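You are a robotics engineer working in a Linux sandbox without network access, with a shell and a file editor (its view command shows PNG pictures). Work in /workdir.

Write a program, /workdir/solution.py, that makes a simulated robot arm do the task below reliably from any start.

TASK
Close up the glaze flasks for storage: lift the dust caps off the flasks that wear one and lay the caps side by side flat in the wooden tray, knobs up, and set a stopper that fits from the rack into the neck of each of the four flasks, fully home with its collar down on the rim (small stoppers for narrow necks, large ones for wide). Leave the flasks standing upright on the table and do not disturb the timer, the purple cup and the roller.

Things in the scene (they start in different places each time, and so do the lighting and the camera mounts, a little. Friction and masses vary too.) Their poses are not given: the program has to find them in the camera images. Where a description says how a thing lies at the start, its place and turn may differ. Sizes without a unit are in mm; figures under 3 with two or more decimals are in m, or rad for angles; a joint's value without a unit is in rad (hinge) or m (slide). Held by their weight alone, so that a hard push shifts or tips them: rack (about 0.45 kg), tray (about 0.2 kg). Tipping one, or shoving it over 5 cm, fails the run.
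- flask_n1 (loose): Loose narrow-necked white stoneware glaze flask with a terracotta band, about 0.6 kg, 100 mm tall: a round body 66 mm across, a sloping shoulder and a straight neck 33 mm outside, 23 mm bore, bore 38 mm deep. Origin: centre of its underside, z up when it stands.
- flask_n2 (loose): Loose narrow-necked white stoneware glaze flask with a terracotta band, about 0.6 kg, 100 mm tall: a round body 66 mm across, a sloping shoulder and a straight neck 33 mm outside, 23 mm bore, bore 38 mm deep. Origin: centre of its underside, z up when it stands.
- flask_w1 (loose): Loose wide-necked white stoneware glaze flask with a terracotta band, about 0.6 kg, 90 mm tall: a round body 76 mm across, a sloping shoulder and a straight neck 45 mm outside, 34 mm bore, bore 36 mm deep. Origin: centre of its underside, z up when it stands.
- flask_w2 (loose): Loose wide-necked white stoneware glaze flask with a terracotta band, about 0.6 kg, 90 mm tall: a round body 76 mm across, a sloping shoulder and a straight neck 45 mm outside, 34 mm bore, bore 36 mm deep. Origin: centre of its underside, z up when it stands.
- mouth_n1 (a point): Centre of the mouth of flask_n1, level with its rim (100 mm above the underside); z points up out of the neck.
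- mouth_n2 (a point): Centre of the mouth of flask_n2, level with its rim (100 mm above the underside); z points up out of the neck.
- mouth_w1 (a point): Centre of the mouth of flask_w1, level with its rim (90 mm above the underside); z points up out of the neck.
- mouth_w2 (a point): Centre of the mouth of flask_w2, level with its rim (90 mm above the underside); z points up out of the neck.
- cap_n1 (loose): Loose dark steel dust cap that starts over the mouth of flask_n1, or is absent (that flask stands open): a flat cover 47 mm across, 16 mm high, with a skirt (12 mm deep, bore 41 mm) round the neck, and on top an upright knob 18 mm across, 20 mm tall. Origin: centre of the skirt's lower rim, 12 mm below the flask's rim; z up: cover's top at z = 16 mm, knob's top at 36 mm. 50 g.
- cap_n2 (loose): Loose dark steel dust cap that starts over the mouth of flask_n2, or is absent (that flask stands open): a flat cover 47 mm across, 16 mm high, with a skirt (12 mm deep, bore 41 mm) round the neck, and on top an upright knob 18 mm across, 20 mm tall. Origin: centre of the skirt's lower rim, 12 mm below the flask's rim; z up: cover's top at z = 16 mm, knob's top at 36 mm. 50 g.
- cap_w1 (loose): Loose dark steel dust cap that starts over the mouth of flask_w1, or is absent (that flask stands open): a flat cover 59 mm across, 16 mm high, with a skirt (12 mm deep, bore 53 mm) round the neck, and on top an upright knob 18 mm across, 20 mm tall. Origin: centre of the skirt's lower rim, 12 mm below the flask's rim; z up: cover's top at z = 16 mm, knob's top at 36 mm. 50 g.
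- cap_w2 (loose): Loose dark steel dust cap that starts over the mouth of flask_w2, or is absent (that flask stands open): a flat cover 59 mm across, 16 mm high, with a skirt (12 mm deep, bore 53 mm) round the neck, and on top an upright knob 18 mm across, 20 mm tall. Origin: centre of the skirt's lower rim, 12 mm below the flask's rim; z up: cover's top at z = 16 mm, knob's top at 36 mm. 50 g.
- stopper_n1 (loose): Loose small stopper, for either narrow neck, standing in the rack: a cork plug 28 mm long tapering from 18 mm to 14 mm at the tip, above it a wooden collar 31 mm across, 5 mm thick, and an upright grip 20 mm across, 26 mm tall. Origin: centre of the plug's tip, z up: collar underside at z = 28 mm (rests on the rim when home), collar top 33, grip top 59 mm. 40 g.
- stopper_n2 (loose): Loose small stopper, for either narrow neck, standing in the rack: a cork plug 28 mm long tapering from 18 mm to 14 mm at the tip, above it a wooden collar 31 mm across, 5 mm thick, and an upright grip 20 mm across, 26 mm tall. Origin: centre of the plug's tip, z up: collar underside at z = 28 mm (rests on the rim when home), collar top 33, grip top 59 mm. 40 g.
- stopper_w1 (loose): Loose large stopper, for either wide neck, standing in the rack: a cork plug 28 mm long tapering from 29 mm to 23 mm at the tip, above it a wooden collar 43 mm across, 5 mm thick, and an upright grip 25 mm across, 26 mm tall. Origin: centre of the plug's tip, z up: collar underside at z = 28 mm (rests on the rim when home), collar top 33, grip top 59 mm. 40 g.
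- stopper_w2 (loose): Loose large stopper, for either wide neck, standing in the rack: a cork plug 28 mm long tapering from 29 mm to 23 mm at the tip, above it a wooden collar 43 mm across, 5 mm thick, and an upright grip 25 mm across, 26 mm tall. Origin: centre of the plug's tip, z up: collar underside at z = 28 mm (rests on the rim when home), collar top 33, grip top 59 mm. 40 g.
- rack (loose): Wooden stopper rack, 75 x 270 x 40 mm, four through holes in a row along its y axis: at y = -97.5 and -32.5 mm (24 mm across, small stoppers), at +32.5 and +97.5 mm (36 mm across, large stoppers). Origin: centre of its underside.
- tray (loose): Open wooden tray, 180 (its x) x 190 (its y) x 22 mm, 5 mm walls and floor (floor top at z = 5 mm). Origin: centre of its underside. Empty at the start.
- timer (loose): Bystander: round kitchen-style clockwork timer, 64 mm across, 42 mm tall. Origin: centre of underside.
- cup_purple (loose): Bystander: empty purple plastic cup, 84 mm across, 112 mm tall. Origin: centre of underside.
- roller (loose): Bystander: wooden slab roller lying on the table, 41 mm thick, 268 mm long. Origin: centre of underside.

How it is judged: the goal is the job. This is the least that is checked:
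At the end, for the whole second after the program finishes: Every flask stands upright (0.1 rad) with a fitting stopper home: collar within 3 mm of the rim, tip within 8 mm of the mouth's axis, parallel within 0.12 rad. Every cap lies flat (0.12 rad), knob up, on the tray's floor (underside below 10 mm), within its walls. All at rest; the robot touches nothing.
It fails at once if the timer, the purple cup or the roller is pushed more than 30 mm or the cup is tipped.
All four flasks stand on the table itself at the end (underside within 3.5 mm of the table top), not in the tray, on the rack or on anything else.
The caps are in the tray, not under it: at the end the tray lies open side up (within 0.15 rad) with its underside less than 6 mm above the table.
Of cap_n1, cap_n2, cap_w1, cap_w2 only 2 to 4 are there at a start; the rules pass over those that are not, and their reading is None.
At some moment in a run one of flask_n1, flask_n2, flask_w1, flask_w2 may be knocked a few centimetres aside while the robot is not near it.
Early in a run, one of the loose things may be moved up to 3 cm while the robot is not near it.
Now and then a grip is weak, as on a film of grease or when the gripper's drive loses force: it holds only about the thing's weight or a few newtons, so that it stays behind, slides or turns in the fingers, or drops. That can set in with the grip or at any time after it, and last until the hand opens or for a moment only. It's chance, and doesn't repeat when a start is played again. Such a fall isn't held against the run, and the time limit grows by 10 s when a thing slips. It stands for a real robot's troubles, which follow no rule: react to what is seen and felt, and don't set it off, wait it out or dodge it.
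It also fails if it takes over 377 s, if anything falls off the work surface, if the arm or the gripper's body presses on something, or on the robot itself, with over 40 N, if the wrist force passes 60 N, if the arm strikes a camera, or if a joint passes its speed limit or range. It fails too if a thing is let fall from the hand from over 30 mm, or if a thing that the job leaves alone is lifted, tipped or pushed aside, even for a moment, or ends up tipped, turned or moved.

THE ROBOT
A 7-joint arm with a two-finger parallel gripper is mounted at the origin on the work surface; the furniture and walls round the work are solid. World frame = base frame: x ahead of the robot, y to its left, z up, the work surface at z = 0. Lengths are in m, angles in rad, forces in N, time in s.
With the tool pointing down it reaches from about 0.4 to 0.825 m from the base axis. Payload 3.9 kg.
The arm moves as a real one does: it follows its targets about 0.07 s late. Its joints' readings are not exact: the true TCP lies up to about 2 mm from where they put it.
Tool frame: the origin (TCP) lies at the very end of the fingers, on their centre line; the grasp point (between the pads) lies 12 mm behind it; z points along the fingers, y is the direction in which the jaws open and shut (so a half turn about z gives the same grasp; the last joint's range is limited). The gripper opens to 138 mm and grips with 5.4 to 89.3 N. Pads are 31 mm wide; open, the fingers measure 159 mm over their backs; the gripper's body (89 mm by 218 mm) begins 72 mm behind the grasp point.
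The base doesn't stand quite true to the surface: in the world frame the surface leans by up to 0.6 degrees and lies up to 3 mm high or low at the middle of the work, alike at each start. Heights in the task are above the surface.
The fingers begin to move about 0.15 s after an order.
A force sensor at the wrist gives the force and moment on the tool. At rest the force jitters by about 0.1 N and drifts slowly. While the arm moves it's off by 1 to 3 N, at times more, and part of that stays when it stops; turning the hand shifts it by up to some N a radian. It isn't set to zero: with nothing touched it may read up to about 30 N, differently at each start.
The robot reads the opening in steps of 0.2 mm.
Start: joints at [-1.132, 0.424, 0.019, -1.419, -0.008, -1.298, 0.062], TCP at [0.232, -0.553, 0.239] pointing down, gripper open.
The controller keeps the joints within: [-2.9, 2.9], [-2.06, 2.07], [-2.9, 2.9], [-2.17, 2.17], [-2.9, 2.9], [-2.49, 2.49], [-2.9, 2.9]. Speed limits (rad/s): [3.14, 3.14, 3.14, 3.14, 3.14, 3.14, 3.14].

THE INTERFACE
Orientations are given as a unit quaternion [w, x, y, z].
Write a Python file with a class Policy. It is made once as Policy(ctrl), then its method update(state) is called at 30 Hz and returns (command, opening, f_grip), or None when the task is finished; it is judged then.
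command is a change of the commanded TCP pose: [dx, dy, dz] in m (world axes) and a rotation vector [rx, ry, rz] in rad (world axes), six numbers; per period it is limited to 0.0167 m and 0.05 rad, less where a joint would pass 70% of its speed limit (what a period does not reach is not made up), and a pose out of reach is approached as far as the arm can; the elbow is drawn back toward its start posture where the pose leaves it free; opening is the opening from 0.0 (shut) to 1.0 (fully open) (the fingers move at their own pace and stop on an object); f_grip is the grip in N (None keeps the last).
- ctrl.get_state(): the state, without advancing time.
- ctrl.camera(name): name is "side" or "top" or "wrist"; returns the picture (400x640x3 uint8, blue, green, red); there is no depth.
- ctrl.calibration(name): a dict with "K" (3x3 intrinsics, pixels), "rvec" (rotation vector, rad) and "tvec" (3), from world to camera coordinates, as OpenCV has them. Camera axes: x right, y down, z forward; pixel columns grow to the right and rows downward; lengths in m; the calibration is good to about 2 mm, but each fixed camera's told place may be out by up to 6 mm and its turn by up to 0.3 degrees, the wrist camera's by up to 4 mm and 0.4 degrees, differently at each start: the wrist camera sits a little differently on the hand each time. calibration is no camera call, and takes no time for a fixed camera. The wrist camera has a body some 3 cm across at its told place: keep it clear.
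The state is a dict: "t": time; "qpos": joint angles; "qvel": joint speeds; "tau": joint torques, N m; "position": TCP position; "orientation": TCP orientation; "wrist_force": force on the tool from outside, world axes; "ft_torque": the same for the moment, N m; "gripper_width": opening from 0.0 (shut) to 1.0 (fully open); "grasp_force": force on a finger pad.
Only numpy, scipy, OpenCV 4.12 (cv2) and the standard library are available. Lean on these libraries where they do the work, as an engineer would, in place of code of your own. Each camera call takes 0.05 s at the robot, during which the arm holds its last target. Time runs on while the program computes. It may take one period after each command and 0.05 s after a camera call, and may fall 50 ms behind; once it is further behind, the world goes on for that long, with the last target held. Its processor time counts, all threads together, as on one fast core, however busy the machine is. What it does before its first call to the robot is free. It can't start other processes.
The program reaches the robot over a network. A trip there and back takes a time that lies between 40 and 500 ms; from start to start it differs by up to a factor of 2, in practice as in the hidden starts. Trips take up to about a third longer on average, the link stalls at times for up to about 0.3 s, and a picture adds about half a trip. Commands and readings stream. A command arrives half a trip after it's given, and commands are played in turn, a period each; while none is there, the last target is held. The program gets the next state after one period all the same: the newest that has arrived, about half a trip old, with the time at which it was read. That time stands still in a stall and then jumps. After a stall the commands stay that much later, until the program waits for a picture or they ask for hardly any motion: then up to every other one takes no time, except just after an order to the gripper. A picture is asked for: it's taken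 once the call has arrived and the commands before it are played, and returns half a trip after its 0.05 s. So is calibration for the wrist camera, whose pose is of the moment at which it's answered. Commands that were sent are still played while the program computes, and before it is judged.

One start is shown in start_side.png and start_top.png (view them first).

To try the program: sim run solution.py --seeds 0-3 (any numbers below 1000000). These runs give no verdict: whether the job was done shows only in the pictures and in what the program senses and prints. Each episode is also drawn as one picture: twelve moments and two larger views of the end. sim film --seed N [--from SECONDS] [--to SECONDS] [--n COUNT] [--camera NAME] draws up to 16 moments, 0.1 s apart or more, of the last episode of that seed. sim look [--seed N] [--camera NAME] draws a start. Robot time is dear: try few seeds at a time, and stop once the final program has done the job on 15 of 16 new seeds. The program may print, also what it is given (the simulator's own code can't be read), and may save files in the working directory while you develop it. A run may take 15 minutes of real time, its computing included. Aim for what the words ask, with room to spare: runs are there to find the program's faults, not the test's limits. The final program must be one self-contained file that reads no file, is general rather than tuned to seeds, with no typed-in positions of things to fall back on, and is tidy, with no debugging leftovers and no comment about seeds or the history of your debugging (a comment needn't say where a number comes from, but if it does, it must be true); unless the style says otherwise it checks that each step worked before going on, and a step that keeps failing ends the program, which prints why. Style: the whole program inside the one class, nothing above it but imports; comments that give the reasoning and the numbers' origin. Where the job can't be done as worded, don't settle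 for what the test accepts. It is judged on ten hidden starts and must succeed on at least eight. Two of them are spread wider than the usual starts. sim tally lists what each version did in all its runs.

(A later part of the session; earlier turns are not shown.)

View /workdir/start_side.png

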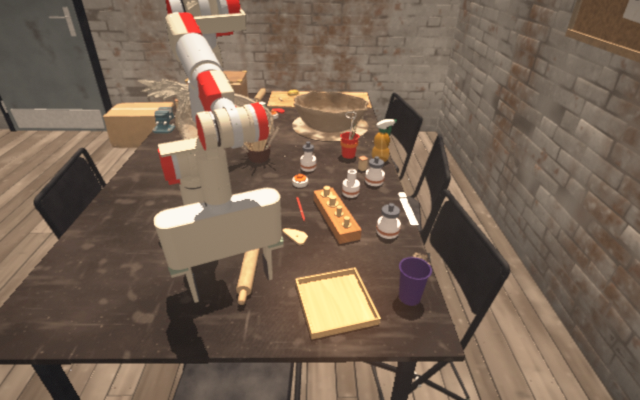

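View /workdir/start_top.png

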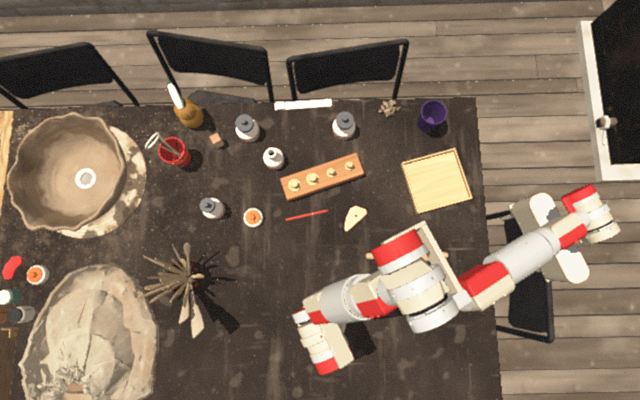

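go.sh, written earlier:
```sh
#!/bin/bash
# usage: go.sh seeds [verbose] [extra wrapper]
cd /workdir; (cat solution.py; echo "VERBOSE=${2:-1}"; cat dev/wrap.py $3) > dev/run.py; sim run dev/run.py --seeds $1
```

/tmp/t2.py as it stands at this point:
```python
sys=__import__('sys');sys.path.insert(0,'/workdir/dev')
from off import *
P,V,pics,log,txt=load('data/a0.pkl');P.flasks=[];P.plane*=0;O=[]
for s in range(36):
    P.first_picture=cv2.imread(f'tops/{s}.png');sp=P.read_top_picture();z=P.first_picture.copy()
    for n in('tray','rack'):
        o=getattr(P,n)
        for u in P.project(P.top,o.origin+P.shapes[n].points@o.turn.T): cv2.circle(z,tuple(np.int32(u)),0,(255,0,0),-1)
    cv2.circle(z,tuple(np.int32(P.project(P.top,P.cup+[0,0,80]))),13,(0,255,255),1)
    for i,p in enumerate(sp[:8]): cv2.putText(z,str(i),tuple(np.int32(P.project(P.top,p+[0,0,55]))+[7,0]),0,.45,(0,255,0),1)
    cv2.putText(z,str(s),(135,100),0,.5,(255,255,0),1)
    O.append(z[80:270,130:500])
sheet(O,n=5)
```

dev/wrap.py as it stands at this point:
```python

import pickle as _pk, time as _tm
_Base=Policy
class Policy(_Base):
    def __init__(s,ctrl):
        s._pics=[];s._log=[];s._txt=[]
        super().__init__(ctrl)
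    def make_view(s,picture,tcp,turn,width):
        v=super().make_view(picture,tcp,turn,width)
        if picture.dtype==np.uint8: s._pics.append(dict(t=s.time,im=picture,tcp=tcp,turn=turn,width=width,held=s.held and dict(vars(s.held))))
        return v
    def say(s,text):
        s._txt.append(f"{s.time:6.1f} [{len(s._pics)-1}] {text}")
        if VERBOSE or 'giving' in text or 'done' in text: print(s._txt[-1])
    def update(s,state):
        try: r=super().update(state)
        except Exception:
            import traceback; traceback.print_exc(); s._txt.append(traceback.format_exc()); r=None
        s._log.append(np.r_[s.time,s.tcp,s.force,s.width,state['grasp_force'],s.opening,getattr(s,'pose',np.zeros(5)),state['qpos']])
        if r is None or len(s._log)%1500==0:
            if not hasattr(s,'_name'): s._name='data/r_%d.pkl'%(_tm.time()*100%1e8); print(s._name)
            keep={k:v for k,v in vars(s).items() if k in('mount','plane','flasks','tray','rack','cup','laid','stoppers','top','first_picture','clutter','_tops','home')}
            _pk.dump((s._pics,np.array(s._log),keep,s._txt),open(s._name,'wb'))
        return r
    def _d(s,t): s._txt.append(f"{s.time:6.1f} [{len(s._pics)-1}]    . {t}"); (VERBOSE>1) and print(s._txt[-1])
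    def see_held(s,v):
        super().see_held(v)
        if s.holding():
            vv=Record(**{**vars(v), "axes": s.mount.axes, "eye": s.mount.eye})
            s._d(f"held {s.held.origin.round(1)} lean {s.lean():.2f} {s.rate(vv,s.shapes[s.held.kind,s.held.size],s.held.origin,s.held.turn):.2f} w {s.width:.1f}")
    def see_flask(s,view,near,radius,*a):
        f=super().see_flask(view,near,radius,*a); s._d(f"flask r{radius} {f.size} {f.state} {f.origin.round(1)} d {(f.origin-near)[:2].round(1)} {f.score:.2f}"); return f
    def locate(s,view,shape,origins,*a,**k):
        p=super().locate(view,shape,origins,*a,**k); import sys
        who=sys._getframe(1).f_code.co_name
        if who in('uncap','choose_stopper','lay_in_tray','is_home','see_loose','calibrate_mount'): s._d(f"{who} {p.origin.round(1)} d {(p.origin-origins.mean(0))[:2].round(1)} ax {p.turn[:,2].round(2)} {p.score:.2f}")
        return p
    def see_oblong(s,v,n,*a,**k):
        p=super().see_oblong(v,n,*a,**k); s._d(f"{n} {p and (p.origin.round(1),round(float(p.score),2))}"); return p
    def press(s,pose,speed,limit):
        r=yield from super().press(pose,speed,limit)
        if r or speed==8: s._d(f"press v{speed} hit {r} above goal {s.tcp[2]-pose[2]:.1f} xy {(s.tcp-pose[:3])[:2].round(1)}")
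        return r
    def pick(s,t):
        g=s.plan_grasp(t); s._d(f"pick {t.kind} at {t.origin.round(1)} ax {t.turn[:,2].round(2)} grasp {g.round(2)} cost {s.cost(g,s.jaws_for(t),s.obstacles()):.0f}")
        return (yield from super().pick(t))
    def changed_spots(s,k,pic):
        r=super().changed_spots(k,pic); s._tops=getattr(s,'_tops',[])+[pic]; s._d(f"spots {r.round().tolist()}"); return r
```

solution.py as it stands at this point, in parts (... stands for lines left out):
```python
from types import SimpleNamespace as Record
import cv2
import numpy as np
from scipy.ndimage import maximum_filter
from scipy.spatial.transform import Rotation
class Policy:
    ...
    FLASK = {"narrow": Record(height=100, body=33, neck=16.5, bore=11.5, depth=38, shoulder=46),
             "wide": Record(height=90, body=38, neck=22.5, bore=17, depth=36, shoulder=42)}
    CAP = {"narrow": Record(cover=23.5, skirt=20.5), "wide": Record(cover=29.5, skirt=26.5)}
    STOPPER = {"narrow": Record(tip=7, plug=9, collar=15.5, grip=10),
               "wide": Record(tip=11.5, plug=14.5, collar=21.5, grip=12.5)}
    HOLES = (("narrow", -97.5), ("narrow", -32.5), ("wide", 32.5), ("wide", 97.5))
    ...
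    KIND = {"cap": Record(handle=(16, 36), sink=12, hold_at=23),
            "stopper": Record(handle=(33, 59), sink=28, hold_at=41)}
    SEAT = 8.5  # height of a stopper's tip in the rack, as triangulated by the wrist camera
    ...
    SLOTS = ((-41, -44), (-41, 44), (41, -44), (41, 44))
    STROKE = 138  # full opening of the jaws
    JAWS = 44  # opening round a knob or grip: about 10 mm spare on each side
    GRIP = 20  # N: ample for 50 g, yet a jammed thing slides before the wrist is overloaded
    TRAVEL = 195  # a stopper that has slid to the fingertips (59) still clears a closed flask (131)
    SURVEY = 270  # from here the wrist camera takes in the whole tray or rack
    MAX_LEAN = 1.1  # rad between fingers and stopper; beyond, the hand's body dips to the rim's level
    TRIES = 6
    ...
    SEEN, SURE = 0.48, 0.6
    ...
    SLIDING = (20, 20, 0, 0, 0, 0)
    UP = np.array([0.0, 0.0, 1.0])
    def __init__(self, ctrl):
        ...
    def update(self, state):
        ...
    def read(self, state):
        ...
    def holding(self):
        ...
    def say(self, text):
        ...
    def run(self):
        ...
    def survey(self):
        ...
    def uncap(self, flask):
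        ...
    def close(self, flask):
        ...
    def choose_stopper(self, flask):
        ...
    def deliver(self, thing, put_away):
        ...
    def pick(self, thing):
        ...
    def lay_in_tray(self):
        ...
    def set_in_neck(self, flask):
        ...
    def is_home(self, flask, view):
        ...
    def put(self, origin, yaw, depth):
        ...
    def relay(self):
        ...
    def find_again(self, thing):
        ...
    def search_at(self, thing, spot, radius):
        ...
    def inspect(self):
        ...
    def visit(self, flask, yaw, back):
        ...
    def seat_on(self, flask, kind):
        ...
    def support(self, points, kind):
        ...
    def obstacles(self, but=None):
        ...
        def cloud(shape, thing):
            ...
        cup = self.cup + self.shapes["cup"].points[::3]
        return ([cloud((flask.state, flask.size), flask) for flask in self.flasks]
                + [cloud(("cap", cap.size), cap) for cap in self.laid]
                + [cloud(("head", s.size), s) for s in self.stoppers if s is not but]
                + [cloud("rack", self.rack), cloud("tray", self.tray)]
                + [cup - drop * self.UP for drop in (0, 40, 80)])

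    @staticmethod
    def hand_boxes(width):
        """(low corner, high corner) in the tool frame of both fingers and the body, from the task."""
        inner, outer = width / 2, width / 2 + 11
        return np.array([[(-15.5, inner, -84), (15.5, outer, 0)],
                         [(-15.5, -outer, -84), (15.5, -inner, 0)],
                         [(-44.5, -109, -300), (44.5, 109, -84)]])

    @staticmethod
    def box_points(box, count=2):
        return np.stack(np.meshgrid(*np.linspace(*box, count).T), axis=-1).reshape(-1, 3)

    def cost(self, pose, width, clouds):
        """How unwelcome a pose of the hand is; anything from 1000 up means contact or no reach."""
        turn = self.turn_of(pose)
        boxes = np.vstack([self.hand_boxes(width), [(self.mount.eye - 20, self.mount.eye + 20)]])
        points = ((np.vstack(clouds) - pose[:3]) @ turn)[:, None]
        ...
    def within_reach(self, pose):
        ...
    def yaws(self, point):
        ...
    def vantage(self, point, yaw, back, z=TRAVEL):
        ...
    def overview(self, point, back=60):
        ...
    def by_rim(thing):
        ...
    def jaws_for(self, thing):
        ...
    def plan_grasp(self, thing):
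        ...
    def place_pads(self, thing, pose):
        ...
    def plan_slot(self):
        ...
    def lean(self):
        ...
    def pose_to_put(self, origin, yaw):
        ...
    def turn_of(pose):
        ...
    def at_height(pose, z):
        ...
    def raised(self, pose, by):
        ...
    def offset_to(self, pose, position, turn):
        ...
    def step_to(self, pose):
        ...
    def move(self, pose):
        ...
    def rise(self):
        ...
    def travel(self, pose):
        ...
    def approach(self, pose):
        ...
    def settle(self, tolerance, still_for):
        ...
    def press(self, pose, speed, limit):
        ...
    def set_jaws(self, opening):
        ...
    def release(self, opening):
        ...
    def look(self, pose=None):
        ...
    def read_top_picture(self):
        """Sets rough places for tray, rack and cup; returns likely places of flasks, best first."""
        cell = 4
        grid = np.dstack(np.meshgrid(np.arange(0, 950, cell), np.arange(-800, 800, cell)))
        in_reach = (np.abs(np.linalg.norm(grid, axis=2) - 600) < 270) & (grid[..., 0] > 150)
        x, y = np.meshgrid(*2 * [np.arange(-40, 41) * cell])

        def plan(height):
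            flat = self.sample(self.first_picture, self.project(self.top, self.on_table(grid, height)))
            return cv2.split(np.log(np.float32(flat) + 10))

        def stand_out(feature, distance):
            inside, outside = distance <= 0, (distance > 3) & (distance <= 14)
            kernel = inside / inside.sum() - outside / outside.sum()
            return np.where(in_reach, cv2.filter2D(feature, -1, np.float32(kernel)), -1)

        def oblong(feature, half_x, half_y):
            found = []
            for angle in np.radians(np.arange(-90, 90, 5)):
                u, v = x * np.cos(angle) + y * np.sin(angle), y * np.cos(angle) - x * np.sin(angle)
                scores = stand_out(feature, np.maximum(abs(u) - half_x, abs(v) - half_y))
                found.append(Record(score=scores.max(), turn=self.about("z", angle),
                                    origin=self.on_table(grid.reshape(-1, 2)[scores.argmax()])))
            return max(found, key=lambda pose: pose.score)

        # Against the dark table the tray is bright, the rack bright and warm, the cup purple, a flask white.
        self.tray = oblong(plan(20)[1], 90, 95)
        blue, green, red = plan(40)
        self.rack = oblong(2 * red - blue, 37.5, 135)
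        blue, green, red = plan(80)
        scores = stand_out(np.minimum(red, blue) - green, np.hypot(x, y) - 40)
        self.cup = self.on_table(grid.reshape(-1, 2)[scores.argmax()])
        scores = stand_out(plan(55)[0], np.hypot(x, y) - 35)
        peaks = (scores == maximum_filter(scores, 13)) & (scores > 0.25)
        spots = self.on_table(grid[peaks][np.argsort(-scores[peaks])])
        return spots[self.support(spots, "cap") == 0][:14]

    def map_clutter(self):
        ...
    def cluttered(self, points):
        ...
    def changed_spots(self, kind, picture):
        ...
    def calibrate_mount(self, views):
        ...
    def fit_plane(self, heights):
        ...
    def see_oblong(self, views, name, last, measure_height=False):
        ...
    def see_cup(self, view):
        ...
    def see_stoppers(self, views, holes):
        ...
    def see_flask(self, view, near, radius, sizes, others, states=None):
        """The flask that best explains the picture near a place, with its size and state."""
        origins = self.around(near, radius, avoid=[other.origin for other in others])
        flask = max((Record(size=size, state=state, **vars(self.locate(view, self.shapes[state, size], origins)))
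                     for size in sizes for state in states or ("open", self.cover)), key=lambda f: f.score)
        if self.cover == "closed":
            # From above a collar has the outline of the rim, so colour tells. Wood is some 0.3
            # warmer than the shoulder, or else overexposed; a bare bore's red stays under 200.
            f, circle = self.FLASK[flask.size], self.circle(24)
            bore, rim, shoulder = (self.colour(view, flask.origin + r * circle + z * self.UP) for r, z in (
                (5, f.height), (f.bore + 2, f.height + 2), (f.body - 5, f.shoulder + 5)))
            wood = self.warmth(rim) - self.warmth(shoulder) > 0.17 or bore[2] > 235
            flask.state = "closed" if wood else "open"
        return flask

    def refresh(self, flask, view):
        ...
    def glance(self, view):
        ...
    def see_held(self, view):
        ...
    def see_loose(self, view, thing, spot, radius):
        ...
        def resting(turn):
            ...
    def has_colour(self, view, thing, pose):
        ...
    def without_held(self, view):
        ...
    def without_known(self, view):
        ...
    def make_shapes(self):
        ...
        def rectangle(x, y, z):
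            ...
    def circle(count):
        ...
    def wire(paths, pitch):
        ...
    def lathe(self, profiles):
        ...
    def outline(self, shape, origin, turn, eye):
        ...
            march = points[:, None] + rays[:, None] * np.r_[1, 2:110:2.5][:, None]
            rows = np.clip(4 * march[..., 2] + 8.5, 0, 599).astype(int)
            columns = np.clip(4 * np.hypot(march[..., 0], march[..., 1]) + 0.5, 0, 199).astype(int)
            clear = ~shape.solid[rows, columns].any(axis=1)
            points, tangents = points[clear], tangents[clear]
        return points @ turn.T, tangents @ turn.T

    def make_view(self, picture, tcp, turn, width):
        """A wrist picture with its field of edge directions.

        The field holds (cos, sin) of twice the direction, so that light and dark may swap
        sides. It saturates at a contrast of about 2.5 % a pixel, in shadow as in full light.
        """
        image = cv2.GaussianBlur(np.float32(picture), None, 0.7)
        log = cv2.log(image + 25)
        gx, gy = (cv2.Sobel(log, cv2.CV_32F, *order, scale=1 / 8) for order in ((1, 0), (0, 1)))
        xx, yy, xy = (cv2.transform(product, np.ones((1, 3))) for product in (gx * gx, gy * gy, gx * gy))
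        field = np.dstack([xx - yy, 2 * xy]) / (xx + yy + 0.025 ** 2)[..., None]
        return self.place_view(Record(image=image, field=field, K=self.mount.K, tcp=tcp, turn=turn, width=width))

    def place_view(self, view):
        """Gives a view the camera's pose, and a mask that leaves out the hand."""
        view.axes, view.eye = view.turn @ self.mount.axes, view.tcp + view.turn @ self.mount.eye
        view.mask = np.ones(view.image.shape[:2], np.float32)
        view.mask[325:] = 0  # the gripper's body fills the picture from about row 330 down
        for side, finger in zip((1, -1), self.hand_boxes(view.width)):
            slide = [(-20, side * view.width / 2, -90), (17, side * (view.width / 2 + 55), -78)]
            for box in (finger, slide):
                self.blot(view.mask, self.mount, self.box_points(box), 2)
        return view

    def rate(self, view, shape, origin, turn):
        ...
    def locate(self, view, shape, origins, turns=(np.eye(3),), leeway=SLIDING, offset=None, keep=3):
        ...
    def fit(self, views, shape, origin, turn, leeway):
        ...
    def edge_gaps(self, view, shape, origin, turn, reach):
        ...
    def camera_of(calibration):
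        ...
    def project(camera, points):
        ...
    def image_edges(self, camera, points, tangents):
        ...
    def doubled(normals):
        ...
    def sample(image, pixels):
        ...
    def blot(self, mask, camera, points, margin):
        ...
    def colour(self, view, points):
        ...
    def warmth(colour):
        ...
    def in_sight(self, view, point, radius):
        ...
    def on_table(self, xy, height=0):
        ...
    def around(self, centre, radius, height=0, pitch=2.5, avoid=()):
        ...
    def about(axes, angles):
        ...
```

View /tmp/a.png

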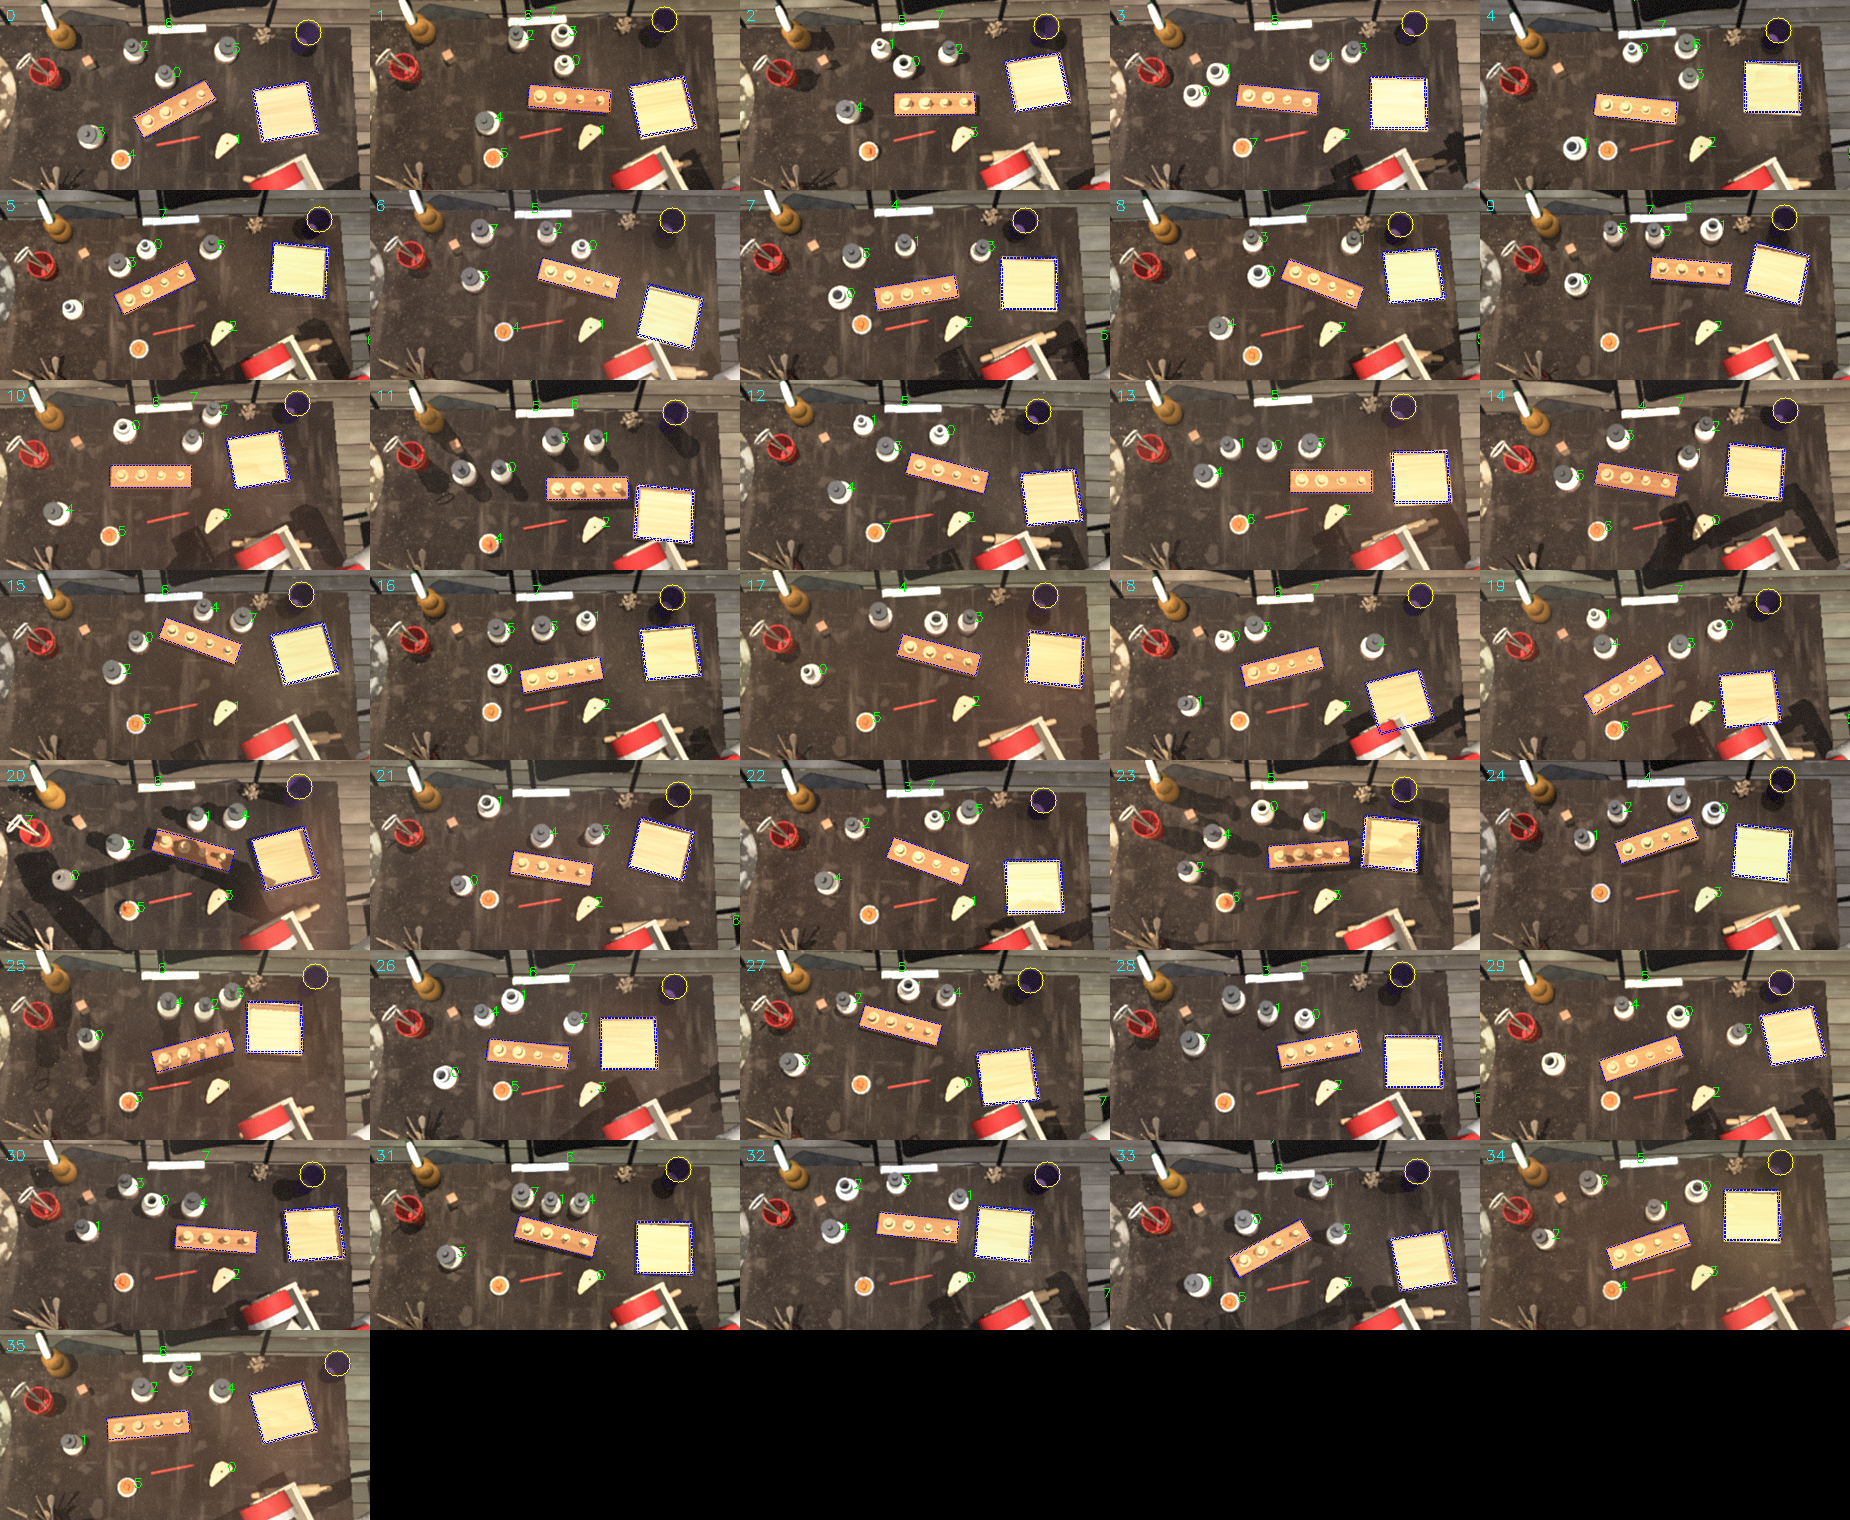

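```bash
cd /workdir; cat > /tmp/e.py <<'E'
s=open('solution.py').read()
def rep(a,b,n=1):
    global s
    assert s.count(a)>=1,a
    s=s.replace(a,b)
rep("""        peaks = (scores == maximum_filter(scores, 13)) & (scores > 0.25)
        spots = self.on_table(grid[peaks][np.argsort(-scores[peaks])])
        return spots[self.support(spots, "cap") == 0][:14]
""","""        peaks = (scores == maximum_filter(scores, 13)) & (scores > 0.15)
        spots = self.on_table(grid[peaks][np.argsort(-scores[peaks])])
        # A cap hides most of the white, so the bright spots are ranked by their outlines.
        view = Record(**vars(self.top), **self.edges_of(self.first_picture))
        found = [self.see_flask(view, spot, 15, self.FLASK, []) for spot in spots[self.support(spots, "cap") == 0][:24]]
        return [flask.origin for flask in sorted(found, key=lambda flask: -flask.score)[:10]]
""")
rep('''    def make_view(self, picture, tcp, turn, width):
        """A wrist picture with its field of edge directions.
''','''    @staticmethod
    def edges_of(picture):
        """A picture with its field of edge directions.
''')
rep("""        return self.place_view(Record(image=image, field=field, K=self.mount.K, tcp=tcp, turn=turn, width=width))
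""","""        return dict(image=image, field=field, mask=np.ones(image.shape[:2], np.float32))

    def make_view(self, picture, tcp, turn, width):
        return self.place_view(Record(K=self.mount.K, tcp=tcp, turn=turn, width=width, **self.edges_of(picture)))
""")
rep("""        view.mask = np.ones(view.image.shape[:2], np.float32)
        view.mask[325:] = 0  #""","""        view.mask[:325], view.mask[325:] = 1, 0  #""")
open('solution.py','w').write(s)
E
python3 /tmp/e.py; sed -i 's/P.flasks=\[\];P.plane/P.cover="capped";P.flasks=[];P.plane/; s/sp\[:8\]/sp[:5]/; s/sp=P.read_top_picture();/t=time.time();sp=P.read_top_picture();t=time.time()-t;/' /tmp/t2.py; echo 'print(t)' >> /tmp/t2.py; python3 /tmp/t2.py
cat > dev/drop.py <<'E'

_W=Policy
class Policy(_W):
    """dev only: lets chosen things fall from the hand, to exercise recovery"""
    def __init__(s,c):
        import os
        s._n=0;s._t=None;s._was=False;s._open=0;s._seen=set()
        super().__init__(c)
    def deliver(s,thing,put):
        s._n+=1; k=(thing.kind,sum(x[0]==thing.kind for x in s._seen)); s._seen.add(k); s._arm=k[1] in DROP[thing.kind]; s._dist=15+37*((s._n*7+int(s.rack.origin[1]))%4)
        yield from super().deliver(thing,put)
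    def pick(s,t):
        r=yield from super().pick(t)
        if r and s._arm: s._t=s.pose[:2].copy(); s._arm=False
        return r
    def update(s,st):
        r=super().update(st)
        if r is None: return r
        if s._t is not None and s.held and (np.linalg.norm(s.pose[:2]-s._t)>s._dist or s.pose[2]<190):
            s._t=None;s._open=9;s._w=s.width+5;s.say(f"INJECT drop at {s.pose.round()}")
        if s._open: s._open-=1; return r[0],s._w/138,r[2]
        return r
E
sed -i 's/f=super().see_flask(view,near,radius,\*a); s._d/f=super().see_flask(view,near,radius,*a); radius!=15 and s._d/' dev/wrap.py; echo "DROP=dict(cap=(0,1),stopper=(0,1,2))" > dev/d1.py
```

View /tmp/a.png

```text
3.568207025527954
```

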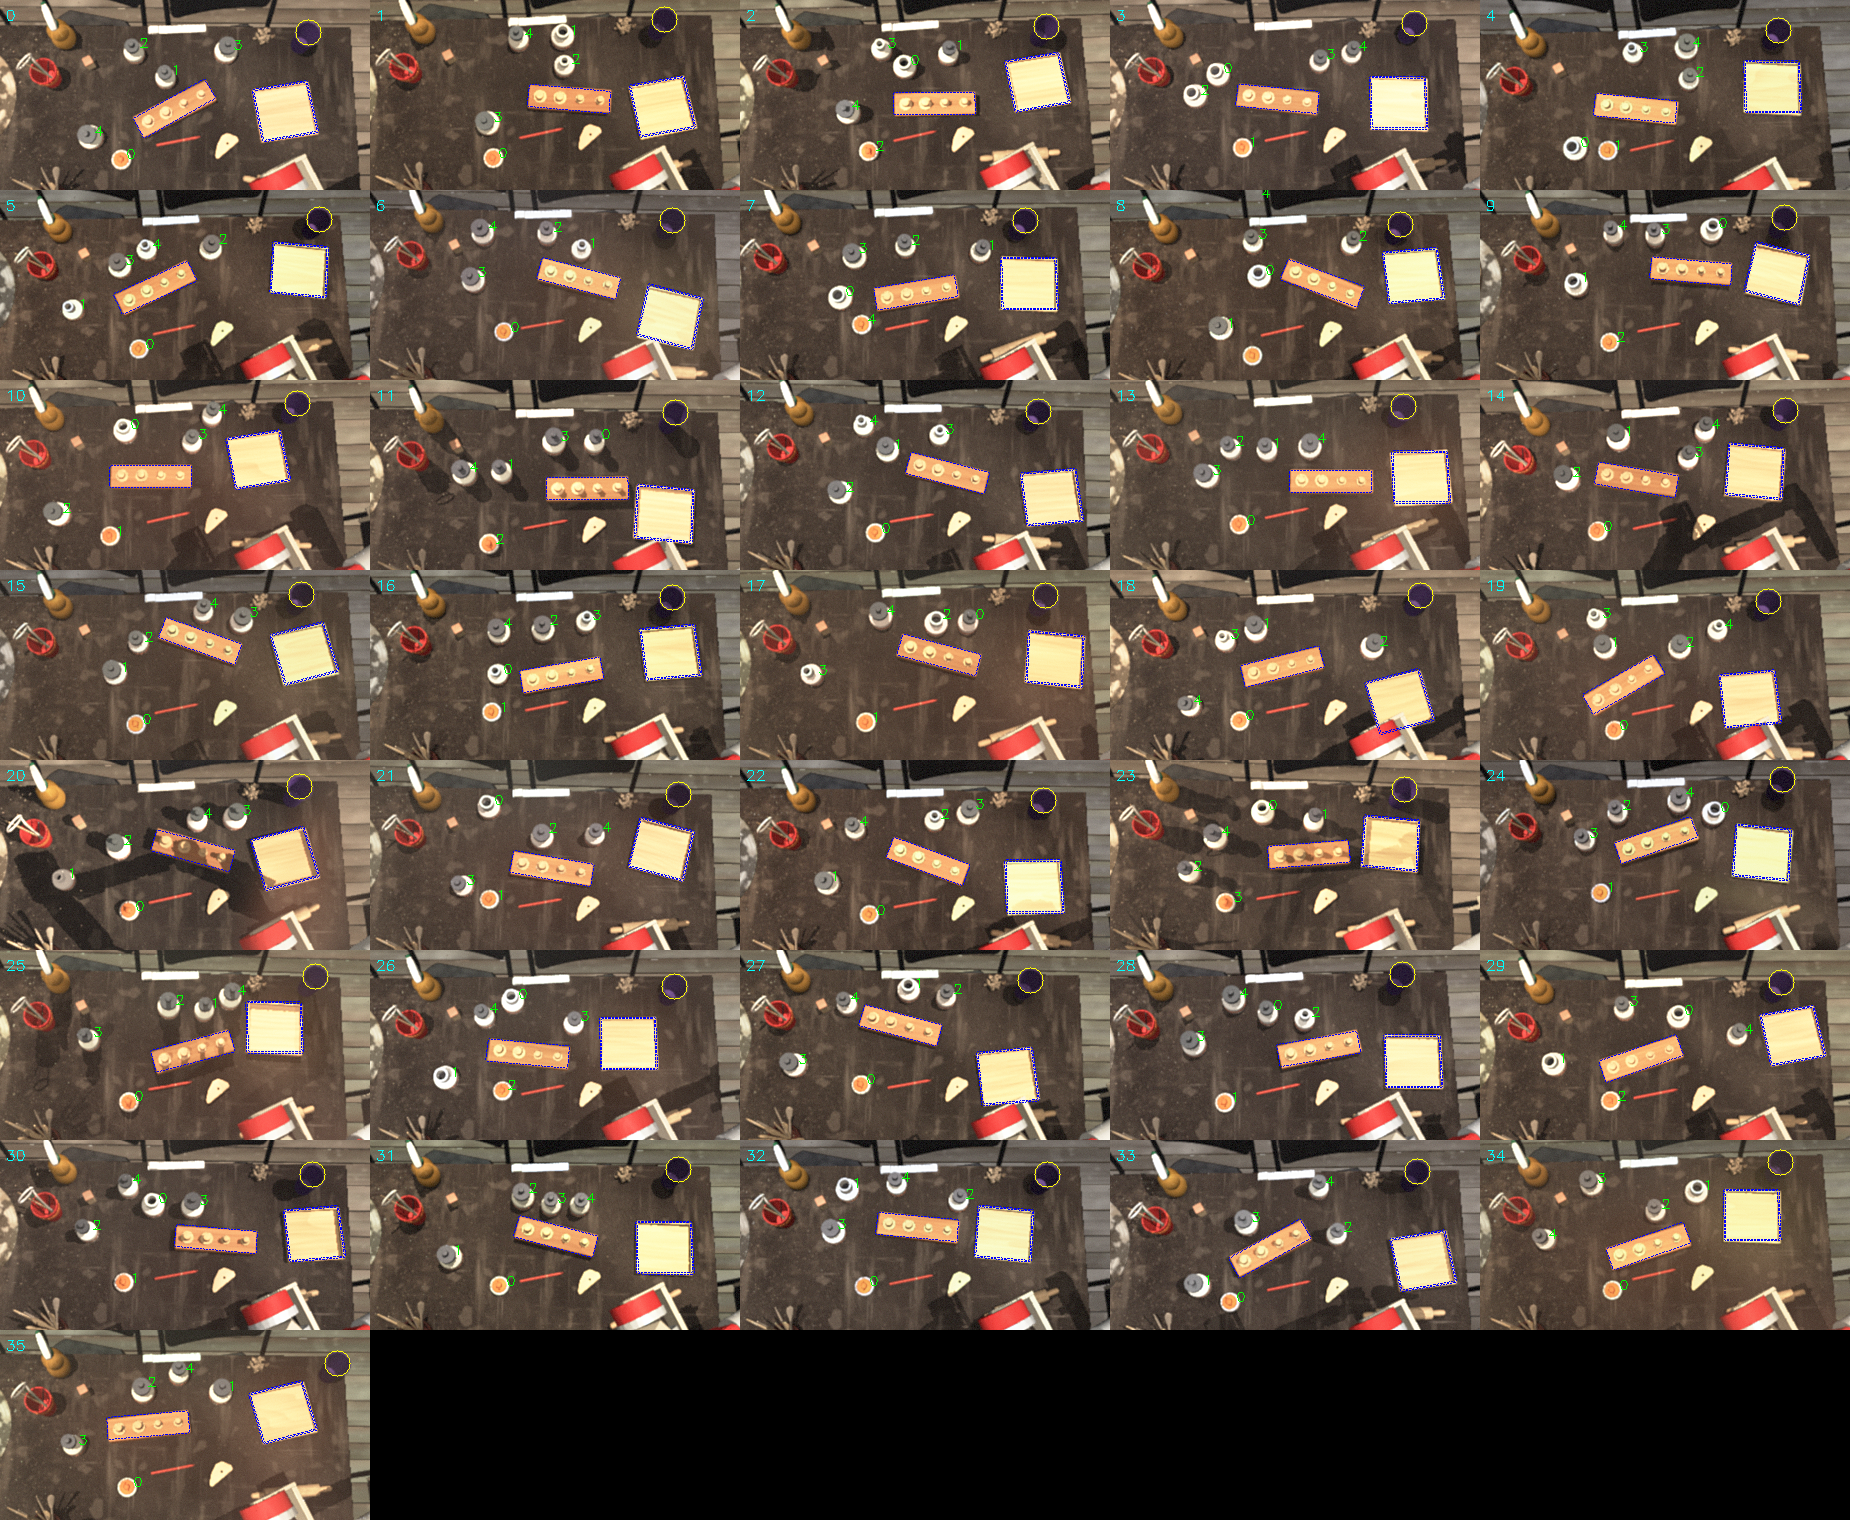

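```bash
cd /workdir; cat > /tmp/e.py <<'E'
s=open('solution.py').read()
def rep(a,b,n=1):
    global s
    assert s.count(a)>=1,a
    s=s.replace(a,b)
rep("""        if self.cover == "closed":
            # From""","""        if self.warmth(self.colour(view, flask.origin + 12 * self.circle(12) + 50 * self.UP)) > 0.7:
            flask.score = 0  # the timer is as round and white, but has an orange dial (warmth about 1)
        if self.cover == "closed":
            # From""")
rep("[:24]]","[:18]]")
open('solution.py','w').write(s)
E
python3 /tmp/e.py; python3 /tmp/t2.py;  dev/go.sh 2-3 1 "dev/drop.py dev/d1.py"
```

View /tmp/a.png

```text
2.6531381607055664
seed 2: stopped at 108.47 s: the force at the wrist passed 60 N (108.47 s, 6.84 s of it while the program computed)
  peaks (forces smoothed over 0.04 s; joint_speed as a share of its limit): {'wrist_N': 60.32, 'joint_speed': 0.38}
  printed:
      22.2 [4] flasks: wide open, narrow capped, narrow open, wide capped
      35.2 [6] INJECT drop at [ 579. -164.  195.   -2.    0.]
      41.3 [8] the narrow cap is not yet in its place: looking for it
      48.8 [10] found it, tilted by 0 degrees
    data/r_21750145.pkl
      70.5 [14] a narrow cap is in its place
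      81.9 [16] INJECT drop at [438. 211. 195.  -2.   0.]
      89.6 [18] the wide cap is not yet in its place: looking for it
      96.7 [19] a wide flask has been moved
     103.1 [21] found it, tilted by 87 degrees
seed 3: ran (266.29 s, 19.39 s of it while the program computed)
  peaks (forces smoothed over 0.04 s; joint_speed as a share of its limit): {'wrist_N': 29.98, 'joint_speed': 0.77}
  printed:
      23.2 [5] flasks: wide open, wide open, narrow capped, narrow capped
      33.0 [7] INJECT drop at [ 518. -171.  195.    0.    0.]
      37.0 [9] the narrow cap is not yet in its place: looking for it
      62.4 [15] found it, tilted by 127 degrees
    data/r_21750393.pkl
      69.6 [15] the fingers met something on the way down
      69.6 [15] the narrow cap is not yet in its place: looking for it
      79.4 [17] found it, tilted by 126 degrees
     101.8 [18] the narrow cap is not yet in its place: looking for it
     107.8 [20] found it, tilted by 0 degrees
     127.5 [24] a narrow cap is in its place
     136.5 [26] INJECT drop at [ 543. -226.  195.    0.    0.]
     140.6 [28] the narrow cap is not yet in its place: looking for it
     146.2 [30] found it, tilted by 125 degrees
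     168.3 [31] the narrow cap is not yet in its place: looking for it
     191.7 [35] a wide flask has been moved
     264.7 [49] giving up: the arm does not reach [345. 290. 195.]
seed 2 drawn, picture: /workdir/pics/film_11_2.png
seed 3 drawn, picture: /workdir/pics/film_11_3.png
2 run
```

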